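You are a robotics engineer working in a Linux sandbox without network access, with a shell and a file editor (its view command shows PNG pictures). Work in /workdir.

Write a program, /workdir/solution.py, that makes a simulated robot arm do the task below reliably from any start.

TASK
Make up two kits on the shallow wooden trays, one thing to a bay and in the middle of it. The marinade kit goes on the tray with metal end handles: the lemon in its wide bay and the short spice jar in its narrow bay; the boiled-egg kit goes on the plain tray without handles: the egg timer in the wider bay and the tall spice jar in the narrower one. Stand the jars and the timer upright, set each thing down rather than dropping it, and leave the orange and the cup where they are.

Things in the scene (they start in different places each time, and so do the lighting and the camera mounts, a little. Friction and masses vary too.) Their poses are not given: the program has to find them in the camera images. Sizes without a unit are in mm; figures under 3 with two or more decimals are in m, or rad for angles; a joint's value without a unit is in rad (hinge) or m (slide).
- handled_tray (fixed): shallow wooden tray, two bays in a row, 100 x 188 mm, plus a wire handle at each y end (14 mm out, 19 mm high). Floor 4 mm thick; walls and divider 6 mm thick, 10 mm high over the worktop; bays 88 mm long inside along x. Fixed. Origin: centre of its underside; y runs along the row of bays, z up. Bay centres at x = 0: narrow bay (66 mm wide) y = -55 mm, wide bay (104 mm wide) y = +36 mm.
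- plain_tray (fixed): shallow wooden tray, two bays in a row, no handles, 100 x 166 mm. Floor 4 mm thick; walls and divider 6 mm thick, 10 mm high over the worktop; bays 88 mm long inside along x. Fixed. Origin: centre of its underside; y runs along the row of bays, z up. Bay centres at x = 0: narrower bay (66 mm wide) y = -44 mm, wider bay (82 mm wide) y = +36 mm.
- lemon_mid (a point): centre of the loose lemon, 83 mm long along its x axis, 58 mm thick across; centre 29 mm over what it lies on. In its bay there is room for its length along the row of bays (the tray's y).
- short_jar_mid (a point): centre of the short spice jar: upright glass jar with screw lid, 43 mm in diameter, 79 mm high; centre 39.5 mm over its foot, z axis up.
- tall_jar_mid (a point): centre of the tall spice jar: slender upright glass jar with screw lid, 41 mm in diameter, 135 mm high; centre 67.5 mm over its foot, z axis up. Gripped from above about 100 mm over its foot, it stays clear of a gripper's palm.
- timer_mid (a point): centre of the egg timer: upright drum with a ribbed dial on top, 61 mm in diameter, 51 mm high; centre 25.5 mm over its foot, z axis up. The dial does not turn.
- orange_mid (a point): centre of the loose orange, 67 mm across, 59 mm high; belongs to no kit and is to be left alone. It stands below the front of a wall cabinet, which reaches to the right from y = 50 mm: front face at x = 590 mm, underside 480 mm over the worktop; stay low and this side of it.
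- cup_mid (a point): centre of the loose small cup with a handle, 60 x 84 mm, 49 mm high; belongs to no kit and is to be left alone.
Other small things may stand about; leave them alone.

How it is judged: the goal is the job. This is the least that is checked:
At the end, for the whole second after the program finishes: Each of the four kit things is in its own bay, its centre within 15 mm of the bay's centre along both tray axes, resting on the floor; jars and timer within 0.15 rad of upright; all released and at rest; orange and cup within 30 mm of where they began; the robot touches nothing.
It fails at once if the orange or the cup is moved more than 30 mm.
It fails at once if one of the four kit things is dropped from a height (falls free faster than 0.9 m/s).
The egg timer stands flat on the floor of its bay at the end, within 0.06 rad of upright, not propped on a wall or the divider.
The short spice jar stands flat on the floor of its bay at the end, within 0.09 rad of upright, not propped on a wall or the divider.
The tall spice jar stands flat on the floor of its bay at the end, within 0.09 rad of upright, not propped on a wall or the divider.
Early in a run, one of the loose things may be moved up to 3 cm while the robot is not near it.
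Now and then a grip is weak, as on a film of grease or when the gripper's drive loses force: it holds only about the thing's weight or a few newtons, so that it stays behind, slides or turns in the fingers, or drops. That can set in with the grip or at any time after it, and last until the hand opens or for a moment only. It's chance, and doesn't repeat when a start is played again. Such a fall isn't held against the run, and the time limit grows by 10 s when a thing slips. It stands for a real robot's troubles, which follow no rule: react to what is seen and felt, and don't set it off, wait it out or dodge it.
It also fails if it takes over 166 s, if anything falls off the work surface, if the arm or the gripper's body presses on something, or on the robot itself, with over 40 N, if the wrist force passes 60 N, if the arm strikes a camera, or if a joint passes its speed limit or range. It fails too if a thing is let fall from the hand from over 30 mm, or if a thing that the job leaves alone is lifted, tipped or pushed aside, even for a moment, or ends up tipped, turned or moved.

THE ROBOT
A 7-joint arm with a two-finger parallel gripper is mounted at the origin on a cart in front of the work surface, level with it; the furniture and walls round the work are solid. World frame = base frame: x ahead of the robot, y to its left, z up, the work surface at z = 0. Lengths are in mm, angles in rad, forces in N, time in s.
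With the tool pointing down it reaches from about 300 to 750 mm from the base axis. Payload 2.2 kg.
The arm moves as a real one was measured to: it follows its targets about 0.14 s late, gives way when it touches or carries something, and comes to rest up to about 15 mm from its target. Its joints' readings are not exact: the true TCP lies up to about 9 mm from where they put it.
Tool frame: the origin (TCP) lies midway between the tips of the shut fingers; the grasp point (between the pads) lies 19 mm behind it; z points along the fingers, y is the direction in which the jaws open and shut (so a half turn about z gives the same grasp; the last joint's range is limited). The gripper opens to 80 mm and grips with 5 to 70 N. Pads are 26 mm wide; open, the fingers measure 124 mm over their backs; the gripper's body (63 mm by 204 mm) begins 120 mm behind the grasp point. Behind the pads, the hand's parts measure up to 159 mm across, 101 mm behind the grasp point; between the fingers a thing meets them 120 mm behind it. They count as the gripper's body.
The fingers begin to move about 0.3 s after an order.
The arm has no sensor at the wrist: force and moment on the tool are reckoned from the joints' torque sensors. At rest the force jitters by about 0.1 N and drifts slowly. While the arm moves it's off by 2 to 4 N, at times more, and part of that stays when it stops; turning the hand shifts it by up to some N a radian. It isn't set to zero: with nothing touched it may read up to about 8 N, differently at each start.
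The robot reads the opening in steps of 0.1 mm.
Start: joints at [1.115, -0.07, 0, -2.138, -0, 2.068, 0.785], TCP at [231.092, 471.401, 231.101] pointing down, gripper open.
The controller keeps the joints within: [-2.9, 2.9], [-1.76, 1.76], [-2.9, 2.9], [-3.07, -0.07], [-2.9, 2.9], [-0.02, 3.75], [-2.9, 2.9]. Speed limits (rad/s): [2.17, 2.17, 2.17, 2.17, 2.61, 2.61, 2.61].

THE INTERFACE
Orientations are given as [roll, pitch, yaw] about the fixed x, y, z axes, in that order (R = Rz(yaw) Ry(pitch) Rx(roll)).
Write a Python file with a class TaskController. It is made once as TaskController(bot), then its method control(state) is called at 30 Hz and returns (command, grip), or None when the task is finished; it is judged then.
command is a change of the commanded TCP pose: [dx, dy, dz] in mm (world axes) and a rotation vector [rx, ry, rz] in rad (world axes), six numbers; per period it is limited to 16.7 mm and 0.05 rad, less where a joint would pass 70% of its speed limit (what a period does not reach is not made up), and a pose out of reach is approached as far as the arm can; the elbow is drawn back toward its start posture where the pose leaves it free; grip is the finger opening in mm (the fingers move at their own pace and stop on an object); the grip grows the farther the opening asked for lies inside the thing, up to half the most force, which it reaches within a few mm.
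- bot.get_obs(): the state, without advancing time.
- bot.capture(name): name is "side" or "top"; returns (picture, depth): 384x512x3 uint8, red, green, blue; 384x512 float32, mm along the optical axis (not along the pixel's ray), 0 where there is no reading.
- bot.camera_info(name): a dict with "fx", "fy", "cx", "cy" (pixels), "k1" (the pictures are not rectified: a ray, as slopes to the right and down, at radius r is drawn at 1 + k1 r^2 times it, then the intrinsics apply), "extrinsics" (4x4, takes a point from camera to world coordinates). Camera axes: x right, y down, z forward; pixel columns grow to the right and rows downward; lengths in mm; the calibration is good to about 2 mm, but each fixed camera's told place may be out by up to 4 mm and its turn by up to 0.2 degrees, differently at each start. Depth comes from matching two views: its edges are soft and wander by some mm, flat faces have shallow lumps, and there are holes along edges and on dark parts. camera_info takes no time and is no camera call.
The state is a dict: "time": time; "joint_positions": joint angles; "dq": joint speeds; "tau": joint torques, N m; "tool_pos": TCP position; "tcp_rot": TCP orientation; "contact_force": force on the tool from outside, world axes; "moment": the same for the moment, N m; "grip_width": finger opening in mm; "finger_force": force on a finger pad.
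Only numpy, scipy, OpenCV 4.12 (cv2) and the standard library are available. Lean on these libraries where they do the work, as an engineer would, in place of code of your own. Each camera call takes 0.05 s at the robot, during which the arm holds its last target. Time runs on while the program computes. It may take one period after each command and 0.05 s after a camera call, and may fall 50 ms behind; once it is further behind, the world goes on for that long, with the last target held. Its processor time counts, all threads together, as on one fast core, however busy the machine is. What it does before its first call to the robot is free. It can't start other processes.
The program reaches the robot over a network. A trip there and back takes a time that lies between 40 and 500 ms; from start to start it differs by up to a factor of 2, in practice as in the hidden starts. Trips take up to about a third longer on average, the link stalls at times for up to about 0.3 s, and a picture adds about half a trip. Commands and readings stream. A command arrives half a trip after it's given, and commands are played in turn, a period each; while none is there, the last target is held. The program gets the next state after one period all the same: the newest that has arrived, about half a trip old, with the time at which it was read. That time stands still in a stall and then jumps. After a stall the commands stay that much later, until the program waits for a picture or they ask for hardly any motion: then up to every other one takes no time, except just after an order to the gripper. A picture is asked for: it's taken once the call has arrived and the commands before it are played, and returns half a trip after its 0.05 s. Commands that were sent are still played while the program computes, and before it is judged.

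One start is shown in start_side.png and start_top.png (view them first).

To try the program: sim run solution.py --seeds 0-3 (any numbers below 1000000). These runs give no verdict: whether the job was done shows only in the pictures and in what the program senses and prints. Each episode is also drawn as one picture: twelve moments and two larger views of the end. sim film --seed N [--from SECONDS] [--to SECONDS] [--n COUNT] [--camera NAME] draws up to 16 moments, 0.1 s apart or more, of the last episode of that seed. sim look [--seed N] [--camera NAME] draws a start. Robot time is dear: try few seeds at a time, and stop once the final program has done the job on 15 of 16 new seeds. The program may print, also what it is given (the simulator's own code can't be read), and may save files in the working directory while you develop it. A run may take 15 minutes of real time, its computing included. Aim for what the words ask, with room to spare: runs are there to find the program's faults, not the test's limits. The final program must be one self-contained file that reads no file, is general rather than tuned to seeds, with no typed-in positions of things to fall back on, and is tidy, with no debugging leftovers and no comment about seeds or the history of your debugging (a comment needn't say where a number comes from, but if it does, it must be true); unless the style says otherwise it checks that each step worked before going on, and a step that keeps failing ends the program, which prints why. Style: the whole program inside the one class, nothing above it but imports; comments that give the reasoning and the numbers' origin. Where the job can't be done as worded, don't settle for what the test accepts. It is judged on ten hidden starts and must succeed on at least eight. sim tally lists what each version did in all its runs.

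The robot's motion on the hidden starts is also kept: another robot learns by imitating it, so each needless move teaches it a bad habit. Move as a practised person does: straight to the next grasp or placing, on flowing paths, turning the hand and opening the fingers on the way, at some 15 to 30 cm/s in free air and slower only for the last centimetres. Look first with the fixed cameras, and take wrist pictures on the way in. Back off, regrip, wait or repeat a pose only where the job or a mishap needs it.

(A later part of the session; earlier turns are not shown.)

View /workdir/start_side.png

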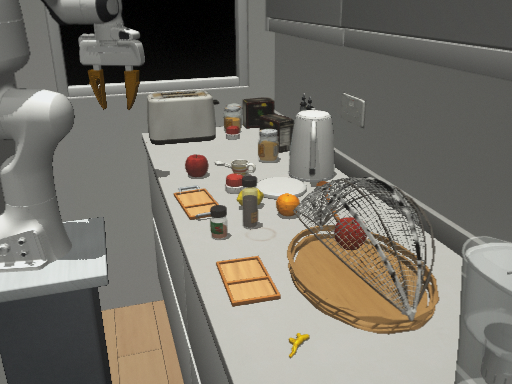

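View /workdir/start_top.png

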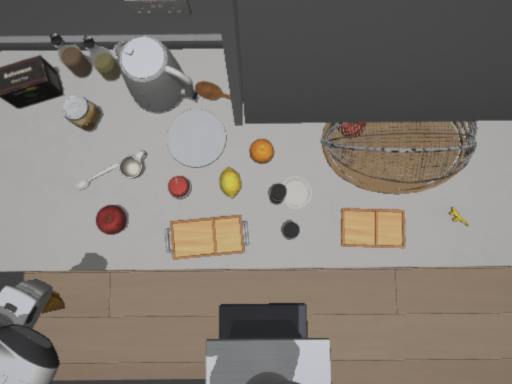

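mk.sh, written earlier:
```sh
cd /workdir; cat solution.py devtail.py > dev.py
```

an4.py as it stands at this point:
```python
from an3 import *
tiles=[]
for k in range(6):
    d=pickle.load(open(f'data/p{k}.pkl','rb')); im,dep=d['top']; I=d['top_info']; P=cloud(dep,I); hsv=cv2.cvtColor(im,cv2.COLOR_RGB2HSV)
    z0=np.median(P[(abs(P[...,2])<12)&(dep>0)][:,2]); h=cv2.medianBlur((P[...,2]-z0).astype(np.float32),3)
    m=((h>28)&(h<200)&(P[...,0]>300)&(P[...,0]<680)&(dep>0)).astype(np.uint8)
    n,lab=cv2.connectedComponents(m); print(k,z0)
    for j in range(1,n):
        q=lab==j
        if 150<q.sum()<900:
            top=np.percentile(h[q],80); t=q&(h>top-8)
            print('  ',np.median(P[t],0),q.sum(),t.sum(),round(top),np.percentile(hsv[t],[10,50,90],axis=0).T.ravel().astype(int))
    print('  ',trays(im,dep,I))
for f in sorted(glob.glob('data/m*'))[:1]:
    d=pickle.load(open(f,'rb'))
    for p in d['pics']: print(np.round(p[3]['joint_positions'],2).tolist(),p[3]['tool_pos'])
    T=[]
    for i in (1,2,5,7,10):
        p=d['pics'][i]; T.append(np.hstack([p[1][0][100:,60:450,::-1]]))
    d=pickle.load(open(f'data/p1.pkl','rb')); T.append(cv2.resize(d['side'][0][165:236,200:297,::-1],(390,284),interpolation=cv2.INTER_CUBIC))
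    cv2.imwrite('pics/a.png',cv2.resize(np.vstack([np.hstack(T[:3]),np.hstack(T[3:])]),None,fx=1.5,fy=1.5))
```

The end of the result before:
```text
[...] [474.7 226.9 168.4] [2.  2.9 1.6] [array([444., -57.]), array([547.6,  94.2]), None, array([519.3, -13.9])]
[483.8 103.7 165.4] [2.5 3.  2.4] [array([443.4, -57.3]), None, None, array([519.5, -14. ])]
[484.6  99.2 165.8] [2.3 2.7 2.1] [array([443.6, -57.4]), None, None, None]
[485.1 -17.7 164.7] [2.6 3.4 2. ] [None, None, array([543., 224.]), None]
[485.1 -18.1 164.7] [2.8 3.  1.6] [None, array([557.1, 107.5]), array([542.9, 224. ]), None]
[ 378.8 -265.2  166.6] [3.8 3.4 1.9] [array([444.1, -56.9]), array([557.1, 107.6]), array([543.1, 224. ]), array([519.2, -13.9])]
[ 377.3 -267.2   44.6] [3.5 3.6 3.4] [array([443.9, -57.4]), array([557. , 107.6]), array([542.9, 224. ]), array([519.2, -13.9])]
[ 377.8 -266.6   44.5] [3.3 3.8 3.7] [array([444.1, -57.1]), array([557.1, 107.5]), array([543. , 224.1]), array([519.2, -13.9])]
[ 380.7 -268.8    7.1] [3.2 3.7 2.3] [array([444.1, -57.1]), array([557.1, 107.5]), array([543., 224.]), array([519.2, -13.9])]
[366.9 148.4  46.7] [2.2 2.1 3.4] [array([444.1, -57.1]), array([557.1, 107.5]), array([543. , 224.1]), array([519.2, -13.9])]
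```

```bash
cd /workdir; sh mk.sh; time sim run dev.py --seeds 0-2
```

```text
seed 0: ran (38.07 s, 0.16 s of it while the program computed)
  peaks (forces smoothed over 0.04 s; joint_speed as a share of its limit): {'wrist_N': 15.29, 'joint_speed': 0.44}
  printed:
    0.3 look off none dq0.00 le sh ti ta   lemon[444. -57.] short jar[548.  94.] timer[543. 224.] tall jar[519. -14.]
    2.6 look off [2.  1.  0.3] le sh ti ta  
    4.8 look off [1.1 3.1 2.4] le sh ta   MOVED short jar [ 9.7 13.5  0. ]
    5.0 PICK timer err [-1.   3.3  2.9] yaw 0.90 pitch 0.00 w 55.1 F 35
    9.1 SET timer err [-1.6  1.6 -1.1] rise [-3.2 -0.3  4. ] yaw 0.90 w 55.1
    9.7 look off [3.  3.6 1.8] sh ta  
    13.0 look off [2.5 2.7 2.6] ti  
    13.3 PICK tall jar err [ 2.1 -1.2  0.6] yaw 0.90 pitch 0.00 w 38.7 F 35
    17.1 SET tall jar err [-2.8  0.5 -0.4] rise [-0.7 -0.1  3.7] yaw 0.90 w 38.7
    17.8 look off [3.  3.6 1.4] le sh  
    21.2 look off [2.4 2.6 1.9] sh ta  
    21.4 PICK lemon err [-3.6 -0.5  0.1] yaw 0.33 pitch 0.00 w 52.6 F 35
    24.5 SET lemon err [-0.6 -0.7 -0.3] rise [-1.9 -1.9  4.2] yaw 1.42 w 52.6
    25.3 look off [1.8 2.1 1.8] ti ta  
    26.9 look off [1.9 2.1 2.3] ti ta  
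    28.3 look off [1.  2.9 1.3] sh ti ta  
    30.8 look off [1.5 2.6 2.3] ti ta  
    31.1 PICK short jar err [-0.3  4.   2.8] yaw 1.42 pitch 0.07 w 40.7 F 35
    33.9 SET short jar err [-1.5  0.7 -1.1] rise [-1.8 -0.6  6.6] yaw 1.42 w 40.7
    34.7 look off [2.3 2.2 1.7] ti ta  
    36.6 look off [2.8 1.8 2. ] le sh ti ta  
    Both kits are made up.
    END 35523 [('lemon', [-2.0, 2.7]), ('short jar', [-3.9, 0.1]), ('timer', [0.1, 7.4]), ('tall jar', [-3.5, 5.2])]
seed 1: ran (35.63 s, 0.17 s of it while the program computed)
  peaks (forces smoothed over 0.04 s; joint_speed as a share of its limit): {'wrist_N': 11.14, 'joint_speed': 0.68}
  printed:
    0.2 look off none dq0.00 le sh ti ta   lemon[535. -20.] short jar[414. -53.] timer[538.  97.] tall jar[540. 222.]
    2.1 look off [-2.8  3.8  0.2] le sh ti ta  
    4.6 look off [-4.1  5.9  0.7] le sh ti   MOVED lemon [ -9.1 -18.3   0. ]
    4.9 PICK tall jar err [0.  3.3 2.1] yaw 1.11 pitch 0.00 w 38.7 F 35
    7.7 SET tall jar err [-0.7 -0.8 -1. ] rise [-0.8  0.5  3.8] yaw 1.11 w 38.7
    8.3 look off [-2.7  5.2  1.5] le sh  
    10.3 look off [-4.5  4.7 -0.1] le sh ti  
    12.5 look off [-3.7  6.5  2.2] le sh  
    12.8 PICK timer err [-0.2  1.9  5.2] yaw 1.11 pitch 0.00 w 55.3 F 35
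    16.3 SET timer err [-1.9 -0.4 -1.7] rise [-0.9 -0.3  3.5] yaw 1.11 w 55.3
    17.0 look off [-3.7  5.2  1.6] le sh  
    20.4 look off [-2.4  6.3  1.2] ti ta  
    20.7 PICK short jar err [1.  0.2 0.6] yaw 1.11 pitch 0.00 w 40.6 F 35
    23.8 SET short jar err [0.2 0.4 0.9] rise [-2.   1.7  4.7] yaw 1.11 w 40.6
    24.4 look off [-1.1  8.7  1.8] le ti ta  
    27.8 look off [-2.8  6.6  1. ] sh ti  
    28.1 PICK lemon err [-3.5 -0.6 -1.1] yaw -0.18 pitch -0.07 w 52.8 F 35
    31.4 SET lemon err [-1.8  1.2  0.7] rise [-2.3  0.   3.7] yaw -1.44 w 52.8
    32.1 look off [-1.7  7.8  2.6] ti ta  
    34.1 look off [-0.6  7.5  3.6] le sh ti ta  
    Both kits are made up.
    END 35748 [('lemon', [-3.1, -0.8]), ('short jar', [1.0, 6.9]), ('timer', [-4.9, 0.8]), ('tall jar', [-1.9, 2.4])]
seed 2: ran (36.19 s, 0.23 s of it while the program computed)
  peaks (forces smoothed over 0.04 s; joint_speed as a share of its limit): {'wrist_N': 12.63, 'joint_speed': 0.61}
  printed:
    0.4 look off none dq0.00 le sh ti ta   lemon[538. -21.] short jar[552. 230.] timer[552.  98.] tall jar[437. -63.]
    2.6 look off [1.7 1.5 2.4] le sh ti ta   MOVED timer [ 9.5 26.7  0. ]
    4.8 look off [0.6 3.2 2. ] le ti ta  
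    5.1 PICK short jar err [-0.8  2.2  0.2] yaw 1.11 pitch 0.00 w 40.6 F 35
    7.6 SET short jar err [-1.5 -1.3  2.4] rise [-2.1 -0.6  6. ] yaw 1.11 w 39.9
    8.2 look off [2.1 2.3 2.5] ti ta  
    11.2 look off [3.4 2.6 3. ] ti  
    11.5 PICK tall jar err [ 1.8 -1.4  1.2] yaw 1.11 pitch 0.00 w 38.0 F 35
    14.4 SET tall jar err [-1.  -0.3  0.5] rise [-1.6  1.6  3.6] yaw 1.11 w 38.0
    15.0 look off [4.1 4.6 2.7] le sh ti  
    18.5 look off [2.3 3.1 3. ] ti ta  
    18.9 PICK lemon err [-4.  -0.6  0.2] yaw -0.06 pitch -0.07 w 50.8 F 35
    22.9 SET lemon err [-3.  -1.  -1.1] rise [-2.3 -0.4  3.6] yaw 1.45 w 50.8
    23.6 look off [0.7 2.5 1.7] ta  
    25.5 look off [0.8 2.4 2.7] ti ta  
    27.8 look off [1.1 3.1 2.6] ta  
    28.0 PICK timer err [-0.2  0.7  3.2] yaw 1.05 pitch 0.00 w 53.9 F 35
    31.6 SET timer err [-2.1  2.3 -0.4] rise [-1.3  3.4  3.7] yaw 1.05 w 54.0
    32.4 look off [3.6 4.3 3.5] le sh  
    34.8 look off [3.9 2.8 3.5] le sh ti  
    Both kits are made up.
    END 34200 [('lemon', [-3.4, 2.6]), ('short jar', [-3.0, 0.1]), ('timer', [-3.1, 4.5]), ('tall jar', [-1.0, 5.5])]
seed 0 drawn, picture: /workdir/pics/film_11_0.png
seed 1 drawn, picture: /workdir/pics/film_11_1.png
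seed 2 drawn, picture: /workdir/pics/film_11_2.png
3 run

real	3m56.806s
user	0m0.109s
sys	0m0.027s
```

View /workdir/pics/film_11_0.png

```bash
cd /workdir; cat > tr.py <<'E'
import numpy as np, pickle, sys, cv2
np.set_printoptions(precision=1,suppress=True,linewidth=200)
d=pickle.load(open(f'data/r{sys.argv[1]}.pkl','rb'))
L=d['log']; t=np.array([l[0]['time'] for l in L]); P=np.array([l[0]['tool_pos'] for l in L])
if len(sys.argv)>2:
    a,b=map(float,sys.argv[2:4]); k=int(sys.argv[4]) if len(sys.argv)>4 else 2
    for i,(st,tg,cm,op,h) in enumerate(L):
        if a<=st['time']<=b and i%k==0: print('%.2f'%st['time'],tg[:3],'droop',(tg-cm)[:3],'err',st['tool_pos']-tg[:3],'tilt',np.array([st['tcp_rot'][0]%(2*np.pi)-np.pi,st['tcp_rot'][1]-tg[4],st['tcp_rot'][2]-tg[3]])*1000,'F',st['contact_force'],op,'%.1f %.1f'%(st['grip_width'],st['finger_force']))
else:
    W=1800; im=np.full((1100,W,3),255,np.uint8); X=t/t[-1]*(W-1)
    def pl(x,y,c): cv2.polylines(im,[np.c_[x,y].astype(np.int32)],False,c,1,cv2.LINE_AA)
    for s in range(int(t[-1])+1): cv2.line(im,(int(s/t[-1]*W),0),(int(s/t[-1]*W),600),(225,225,225)); cv2.putText(im,str(s),(int(s/t[-1]*W),12),0,.4,(0,0,0))
    tt=np.arange(0,t[-1],1/30); Q=np.c_[[np.interp(tt,t,p) for p in P.T]].T; v=np.linalg.norm(Q[4:]-Q[:-4],axis=1)*30/4
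    for y in(0,100,200,300): cv2.line(im,(0,330-y),(W,330-y),(225,225,225))
    pl(tt[2:-2]/t[-1]*W,330-v,(0,0,0)); pl(X,330-P[:,2],(255,0,0)); pl(X,450-np.array([l[0]['grip_width'] for l in L]),(0,150,0)); pl(X,450-np.array([l[0]['finger_force'] for l in L]),(150,0,150)); pl(X,550-6*np.array([l[0]['contact_force'][2] for l in L]),(0,0,255))
    pl(500-P[:,1],1300-P[:,0],(0,0,0)); pl(1400-P[:,1],1000-P[:,2],(0,0,0))
    cv2.imwrite('pics/a.png',im)
E
python3 tr.py 35523; python3 tr.py 35523 2.6 10.2 3
```

View /workdir/pics/a.png

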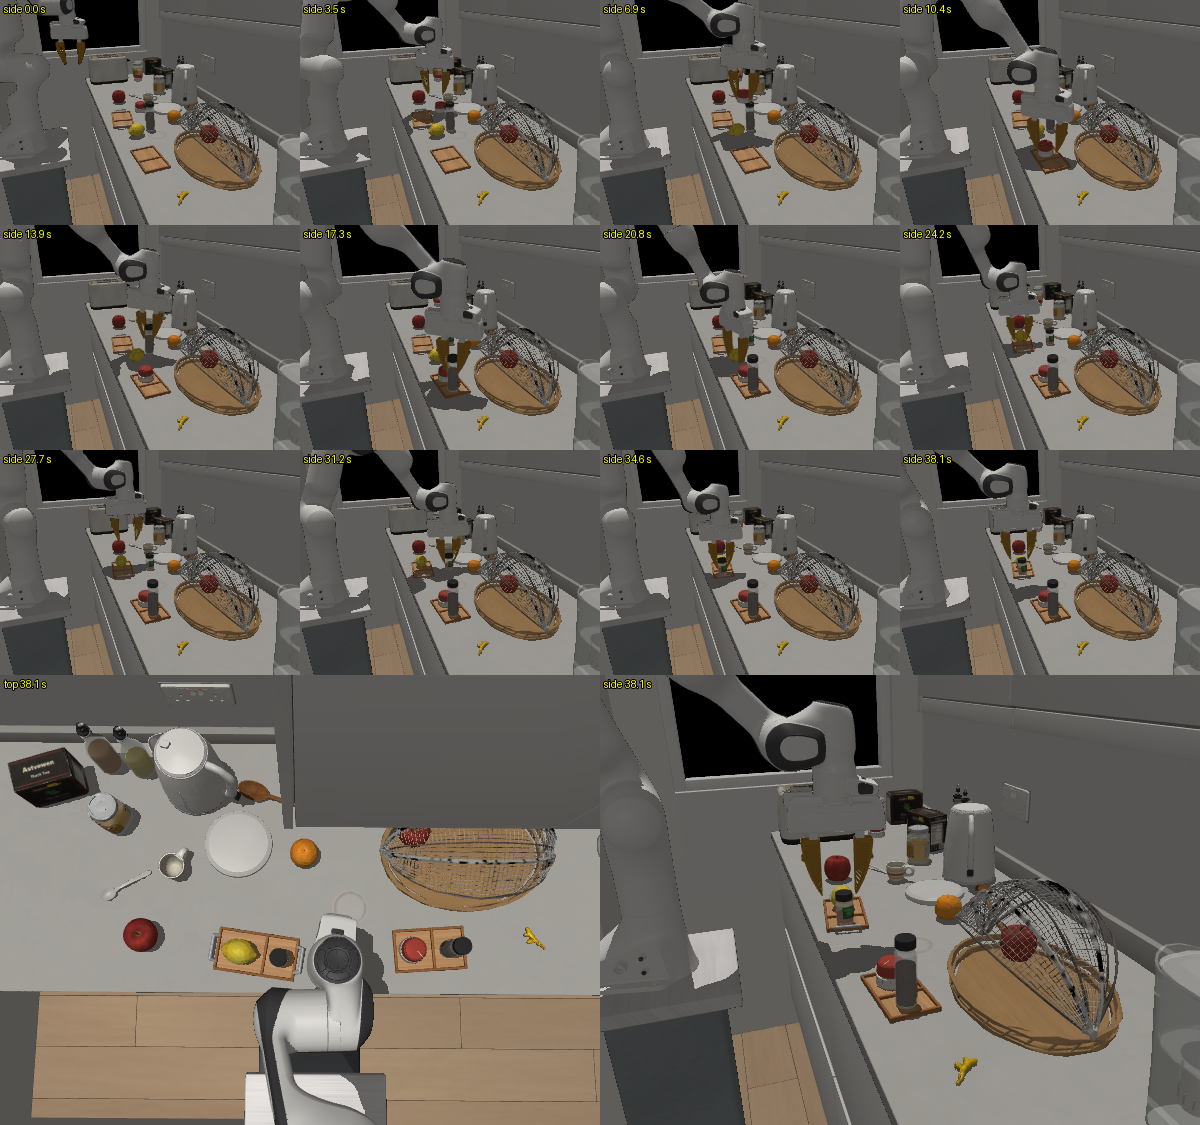

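```text
2.71 [500.9 298.4 101. ] droop [-0.6 -0.7  0. ] err [-4.8 -2.9 -1.8] tilt [-10.4  13.1   0.3] F [ 1.5  0.9 -3.2] 80.0 80.0 0.0
2.78 [505.1 290.1 101. ] droop [-1.8 -2.2 -0.6] err [-9.2  5.6 -1.8] tilt [-10.3  12.8  23.6] F [ 1.2  1.  -3.2] 80.0 80.0 0.0
2.91 [513.2 274.8 100.8] droop [-2.6 -3.  -1. ] err [-17.1  20.9  -1.6] tilt [-10.3  12.8  66. ] F [ 1.6  0.6 -3.1] 80.0 80.0 0.0
2.99 [524.3 253.5  97.7] droop [-3.2 -3.4 -1.2] err [-28.1  42.    1.5] tilt [-10.3  12.7 124.7] F [ 1.4  1.5 -3.2] 80.0 80.0 0.0
3.11 [533.3 236.1  89.9] droop [-3.5 -3.7 -1.2] err [-35.6  57.9   9.8] tilt [-10.6  11.5 169.3] F [ 2.1  2.  -3.6] 80.0 80.0 0.0
3.20 [538.5 226.3  78.9] droop [-3.8 -4.  -1.2] err [-37.6  64.2  21.5] tilt [-11.4  10.1 188.5] F [-0.2  2.2 -2.6] 80.0 80.0 0.0
3.30 [540.1 223.   64. ] droop [-3.1 -3.2 -1.2] err [-33.2  58.3  37. ] tilt [-10.9   7.9 174.7] F [-0.7  3.4 -4. ] 80.0 80.0 0.0
3.41 [540.2 222.9  49.8] droop [-2.5 -2.6 -1.2] err [-23.1  39.9  50.4] tilt [ -8.9   7.5 127.7] F [-0.1  2.8 -2.7] 80.0 80.0 0.0
3.48 [540.2 222.9  38.7] droop [-2.  -2.1 -1.2] err [-16.1  26.1  59.2] tilt [-7.9  7.5 95.9] F [ 1.4  1.2 -1.4] 80.0 80.0 0.0
3.61 [540.2 222.9  30.1] droop [-1.6 -1.7 -1.2] err [-4.3  3.7 57.8] tilt [-7.6  6.6 45.6] F [ 2.4 -1.3 -3.7] 80.0 80.0 0.0
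3.70 [540.2 222.9  23.3] droop [-1.3 -1.3 -1.2] err [ 0.4 -4.  53.4] tilt [-8.9  7.2 27. ] F [ 3.1  0.2 -2. ] 80.0 80.0 0.0
3.81 [540.2 222.9  18.1] droop [-1.1 -3.1 -1. ] err [ 2.2 -5.6 42.4] tilt [-10.1   9.5  20.7] F [ 3.  -0.6 -2.3] 80.0 80.0 0.0
3.91 [540.2 222.9  13.6] droop [-0.9 -4.6 -0.9] err [ 1.6 -3.6 32.2] tilt [-10.4  12.4  21.5] F [ 2.8  1.5 -2.7] 80.0 80.0 0.0
4.01 [540.2 222.9  10.3] droop [-0.9 -4.4 -0.9] err [ 0.6 -1.7 23.5] tilt [-10.4  14.9  22.6] F [ 2.4  2.  -2.6] 80.0 80.0 0.0
4.11 [540.2 222.9   9.7] droop [-1.  -4.3 -0.9] err [ 0.1 -1.1 15.7] tilt [-10.4  16.2  23.1] F [ 2.9  0.6 -2.2] 49 80.0 0.0
4.21 [540.2 222.9   9.7] droop [-1.  -4.3 -0.9] err [-0.1 -0.5 10.1] tilt [-9.8 15.8 22.4] F [ 3.3  1.9 -2.9] 49 80.0 0.0
4.31 [540.2 222.9   9.7] droop [-1.  -4.3 -0.9] err [-0.4  0.6  6.2] tilt [-8.8 14.7 21.7] F [ 3.3  0.5 -4.1] 49 80.0 0.0
4.82 [540.2 222.9   9.7] droop [-1.  -4.3 -0.9] err [-0.6  2.1  1. ] tilt [-2.9  9.6 17.1] F [ 2.7  0.1 -2.1] 49 66.8 0.4
4.90 [540.2 222.9   9.7] droop [-1.  -4.3 -0.9] err [-0.2  1.5  1.1] tilt [-3.1  9.1 15.9] F [ 2.3  0.3 -2.7] 49 58.5 0.3
5.04 [540.2 222.9  10.6] droop [-1.  -4.1 -0.8] err [-0.2  1.4  0.1] tilt [-2.9  9.1 15.7] F [ 2.1  0.5 -2.9] 49 55.1 34.9
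5.13 [540.2 222.9  16.8] droop [-1.1 -3.6 -0.4] err [-0.2  1.4 -6.1] tilt [-2.8  9.  15.7] F [ 2.1  0.2 -2.7] 49 55.1 34.9
5.23 [540.2 222.9  31.4] droop [-1.1 -3.3 -0.2] err [ -0.2   1.4 -20.8] tilt [-2.2  8.8 15.3] F [ 1.8 -0.1 -1.1] 49 55.1 34.9
5.33 [539.9 221.7  54. ] droop [-1.2 -3.1 -0.2] err [  0.1   2.6 -43.5] tilt [-1.3  8.3 14.7] F [ 0.9 -0.2  1.3] 49 55.1 35.0
5.43 [538.1 214.1  77.9] droop [-1.2 -3.  -0.1] err [  2.   10.2 -67.3] tilt [-0.3  7.5 14. ] F [ 1.1 -0.5 -0.6] 49 55.1 35.0
5.53 [534.4 198.7 100.5] droop [-1.1 -2.8 -0.1] err [  5.9  26.  -89.5] tilt [ 0.4  6.2 12.7] F [ 2.  -0.3 -4.4] 49 55.1 34.8
5.62 [529.6 178.4 119.1] droop [-0.9 -2.2 -0. ] err [  11.3   47.6 -103.7] tilt [ 1.8  4.6 11.8] F [ 2.3  1.1 -7.2] 49 55.1 34.8
5.74 [524.2 155.4 134.1] droop [-0.5 -1.3 -0. ] err [  17.7   71.  -101.5] tilt [ 4.6  6.2 12.4] F [ 2.3  2.4 -4.9] 49 55.1 34.8
5.83 [518.3 130.7 145.9] droop [ 0.2 -1.  -0. ] err [ 24.3  93.3 -94.3] tilt [ 6.   4.8 11.7] F [ 2.4  1.8 -5.1] 49 55.1 34.8
5.93 [512.2 105.  155.2] droop [ 0.7 -1.1 -0. ] err [ 31.7 109.8 -75.7] tilt [6.1 2.8 3.8] F [ 3.1  2.8 -4.2] 49 55.1 34.8
6.03 [506.   78.6 162.1] droop [ 0.6 -0.9 -0. ] err [ 38.  121.  -60.6] tilt [ 4.2  1.5 -5.9] F [ 2.   3.5 -3.2] 49 55.1 34.8
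6.13 [499.6  51.8 166.9] droop [ 0.5 -0.7 -0. ] err [ 41.4 122.2 -44.6] tilt [  3.2   1.  -11.6] F [ 2.3  0.5 -3.5] 49 55.1 34.8
6.24 [493.2  24.7 169.8] droop [ 0.4 -0.6 -0. ] err [ 41.8 119.4 -32.6] tilt [  3.6   2.  -14.7] F [ 2.2  1.9 -4.4] 49 55.1 34.8
6.34 [486.7  -2.5 170.8] droop [ 0.3 -0.5 -0. ] err [ 41.2 118.4 -24. ] tilt [  4.5   3.4 -16.2] F [ 4.   1.8 -3.7] 49 55.1 34.8
6.43 [480.3 -29.8 170. ] droop [ 0.2 -0.4 -0. ] err [ 40.9 120.2 -16.7] tilt [  5.3   4.3 -16.6] F [ 3.9  1.4 -3.8] 49 55.1 34.8
6.53 [473.8 -56.9 167.3] droop [ 0.2 -0.3 -0. ] err [ 40.  119.8  -8.9] tilt [  6.    4.9 -16.5] F [ 2.8  0.7 -3.9] 49 55.1 34.8
6.63 [467.5 -83.7 162.6] droop [ 0.2 -0.2 -0. ] err [ 39.3 119.2  -0.9] tilt [  6.3   5.1 -16.3] F [ 3.   1.9 -3.5] 49 55.1 34.8
6.73 [ 461.2 -110.2  155.9] droop [ 0.1 -0.2 -0. ] err [ 38.4 117.8   7.4] tilt [  6.8   5.2 -16.1] F [ 2.9  0.3 -4. ] 49 55.1 34.8
6.83 [ 455.1 -135.9  146.8] droop [ 0.1 -0.2 -0. ] err [ 37.4 118.1  16.5] tilt [  9.    6.5 -16. ] F [ 4.2  1.7 -3.6] 49 55.1 34.8
6.93 [ 449.2 -160.7  135.1] droop [ 0.1 -0.1 -0. ] err [ 33.9 113.   26.4] tilt [ 13.9   9.  -15.9] F [ 3.1  1.2 -3.6] 49 55.1 34.8
7.03 [ 443.7 -183.8  120.3] droop [ 0.1 -0.1 -0. ] err [ 31.6 109.1  37.7] tilt [ 16.5   9.1 -15.9] F [ 3.4  0.7 -4.1] 49 55.1 34.8
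7.09 [ 439.1 -203.2  102.8] droop [ 0.1 -0.1 -0. ] err [ 32.1 113.   52.3] tilt [ 16.6   7.9 -15.9] F [ 2.2  2.2 -3.2] 49 55.1 34.8
7.22 [ 436.1 -216.    86. ] droop [ 0.  -0.1 -0. ] err [24.6 91.9 61.5] tilt [ 14.2   2.  -15.2] F [ 3.4  0.1 -3.6] 49 55.1 34.8
7.33 [ 434.3 -223.3   71.2] droop [ 0.  -0.1 -0. ] err [18.1 74.7 69.1] tilt [  9.4  -1.6 -13.2] F [ 2.1  0.4 -3.8] 49 55.1 34.8
7.42 [ 433.5 -226.8   58.7] droop [ 0. -0. -0.] err [11.2 54.  71. ] tilt [ 2.9 -0.  -9.5] F [ 2.6  1.4 -4.2] 49 55.1 34.8
7.54 [ 433.2 -228.1   48.8] droop [ 0. -0. -0.] err [ 4.2 31.3 63.9] tilt [-1.3  1.9 -7.1] F [ 1.8  1.  -4. ] 49 55.1 34.8
7.64 [ 433.1 -228.5   40.9] droop [ 0. -0. -0.] err [-0.1 17.1 54.6] tilt [-0.8  3.3 -6.5] F [ 3.4  0.7 -3.5] 49 55.1 34.8
7.72 [ 433.1 -228.6   34.8] droop [ 0. -0. -0.] err [-2.3  9.6 47.8] tilt [ 0.7  5.9 -6.5] F [ 3.2  0.2 -4.2] 49 55.1 34.8
7.83 [ 433.1 -228.6   30. ] droop [-0.7 -0.   0. ] err [-4.1  3.2 34.4] tilt [ 3.2 10.8 -6. ] F [ 2.9  0.9 -2.5] 49 55.1 34.8
7.92 [ 433.1 -228.6   26.3] droop [-2.3  0.2  0.1] err [-4.5  1.9 27.3] tilt [ 5.  13.7 -5.1] F [ 3.5  1.7 -4.8] 49 55.1 34.8
8.03 [ 433.1 -228.6   23.4] droop [-3.1  0.7  0. ] err [-4.3  2.1 18.7] tilt [ 6.8 16.1 -3.8] F [ 3.6  1.5 -3.3] 49 55.1 34.8
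8.11 [ 433.  -228.6   20.9] droop [-3.5  1.4  0. ] err [-4.   2.6 15.8] tilt [ 7.4 16.7 -3.1] F [ 3.4  1.6 -3.5] 49 55.1 34.8
8.23 [ 433.  -228.6   18.4] droop [-3.6  2.   0. ] err [-3.6  3.  11.9] tilt [ 7.5 16.5 -2.8] F [ 1.4 -0.3 -2.3] 49 55.1 34.8
8.31 [ 433.  -228.6   16.6] droop [-4.   2.5 -0.2] err [-3.3  3.2 10.9] tilt [ 7.2 15.9 -2.8] F [ 1.2  0.8 -1.8] 49 55.1 34.8
8.43 [ 433.  -228.6   15.3] droop [-4.6  2.9 -0.4] err [-3.   3.3  8.7] tilt [ 6.8 15.3 -2.7] F [ 1.8  0.7 -2.6] 49 55.1 34.8
8.53 [ 433.  -228.6   14.3] droop [-5.2  3.3 -0.7] err [-3.   3.   7.1] tilt [ 6.6 14.8 -2.7] F [ 3.6  1.7 -3.5] 49 55.1 34.8
8.61 [ 433.  -228.6   12.9] droop [-5.7  3.6 -0.8] err [-3.1  2.7  6.8] tilt [ 6.4 14.6 -2.8] F [ 2.7  0.5 -3.8] 49 55.1 34.8
8.73 [ 433.  -228.6   11.5] droop [-6.1  3.9 -0.9] err [-3.3  2.3  5.7] tilt [ 6.6 14.1 -3.3] F [ 3.1  1.1 -3.4] 49 55.1 34.8
8.83 [ 433.  -228.6   10.1] droop [-6.5  4.  -1. ] err [-3.   2.   5.7] tilt [ 7.  13.4 -3.8] F [ 2.5  1.5 -3.4] 49 55.1 34.8
8.91 [ 433.  -228.6    8.7] droop [-6.6  4.2 -1.1] err [-2.5  1.9  6.4] tilt [ 7.1 12.7 -4.1] F [ 2.7  1.2 -3.1] 49 55.1 34.8
9.03 [ 433.  -228.6    7.3] droop [-6.5  4.4 -1.2] err [-1.6  1.6  6.9] tilt [ 6.9 11.5 -4.3] F [ 0.1  0.5 -0.4] 49 55.1 34.9
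9.12 [ 433.  -228.6   12.1] droop [-6.5  4.4 -1.2] err [-1.4  1.6  1.9] tilt [ 7.3 10.  -5.2] F [-4.6  2.2  8. ] 80.0 55.1 35.3
9.23 [ 433.  -228.6   12.1] droop [-6.5  4.4 -1.2] err [-1.4  1.6  1.9] tilt [ 8.3  8.5 -6.3] F [-5.2  2.5  9.7] 80.0 55.1 35.3
9.33 [ 433.  -228.6   12.1] droop [-6.5  4.4 -1.2] err [-1.4  1.7  1.9] tilt [ 8.9  7.  -7.2] F [-5.2  3.1 11.3] 80.0 55.1 35.3
9.86 [ 433.1 -228.6   14. ] droop [-6.2  4.9 -0.4] err [1.2 1.9 0.9] tilt [ 6.5  0.5 -8.2] F [ 2.6  0.3 -0.9] 69.0 73.3 0.0
9.91 [ 433.1 -228.6   23.2] droop [-5.8  5.4  0.4] err [ 1.7  2.  -8.2] tilt [ 5.9  0.2 -7.7] F [ 2.4 -0.3 -0.1] 69.0 77.5 0.0
10.04 [ 433.1 -228.5   40.6] droop [-5.2  5.8  1. ] err [  2.1   2.  -25.3] tilt [ 5.3 -0.1 -7.1] F [ 1.5 -0.8 -0.6] 69.0 79.9 0.0
10.15 [ 433.2 -228.5   65.8] droop [-4.8  6.1  1.2] err [  2.2   2.  -50.5] tilt [ 5.4 -0.6 -7.3] F [ 2.3  0.  -0.3] 69.0 80.0 0.0
```

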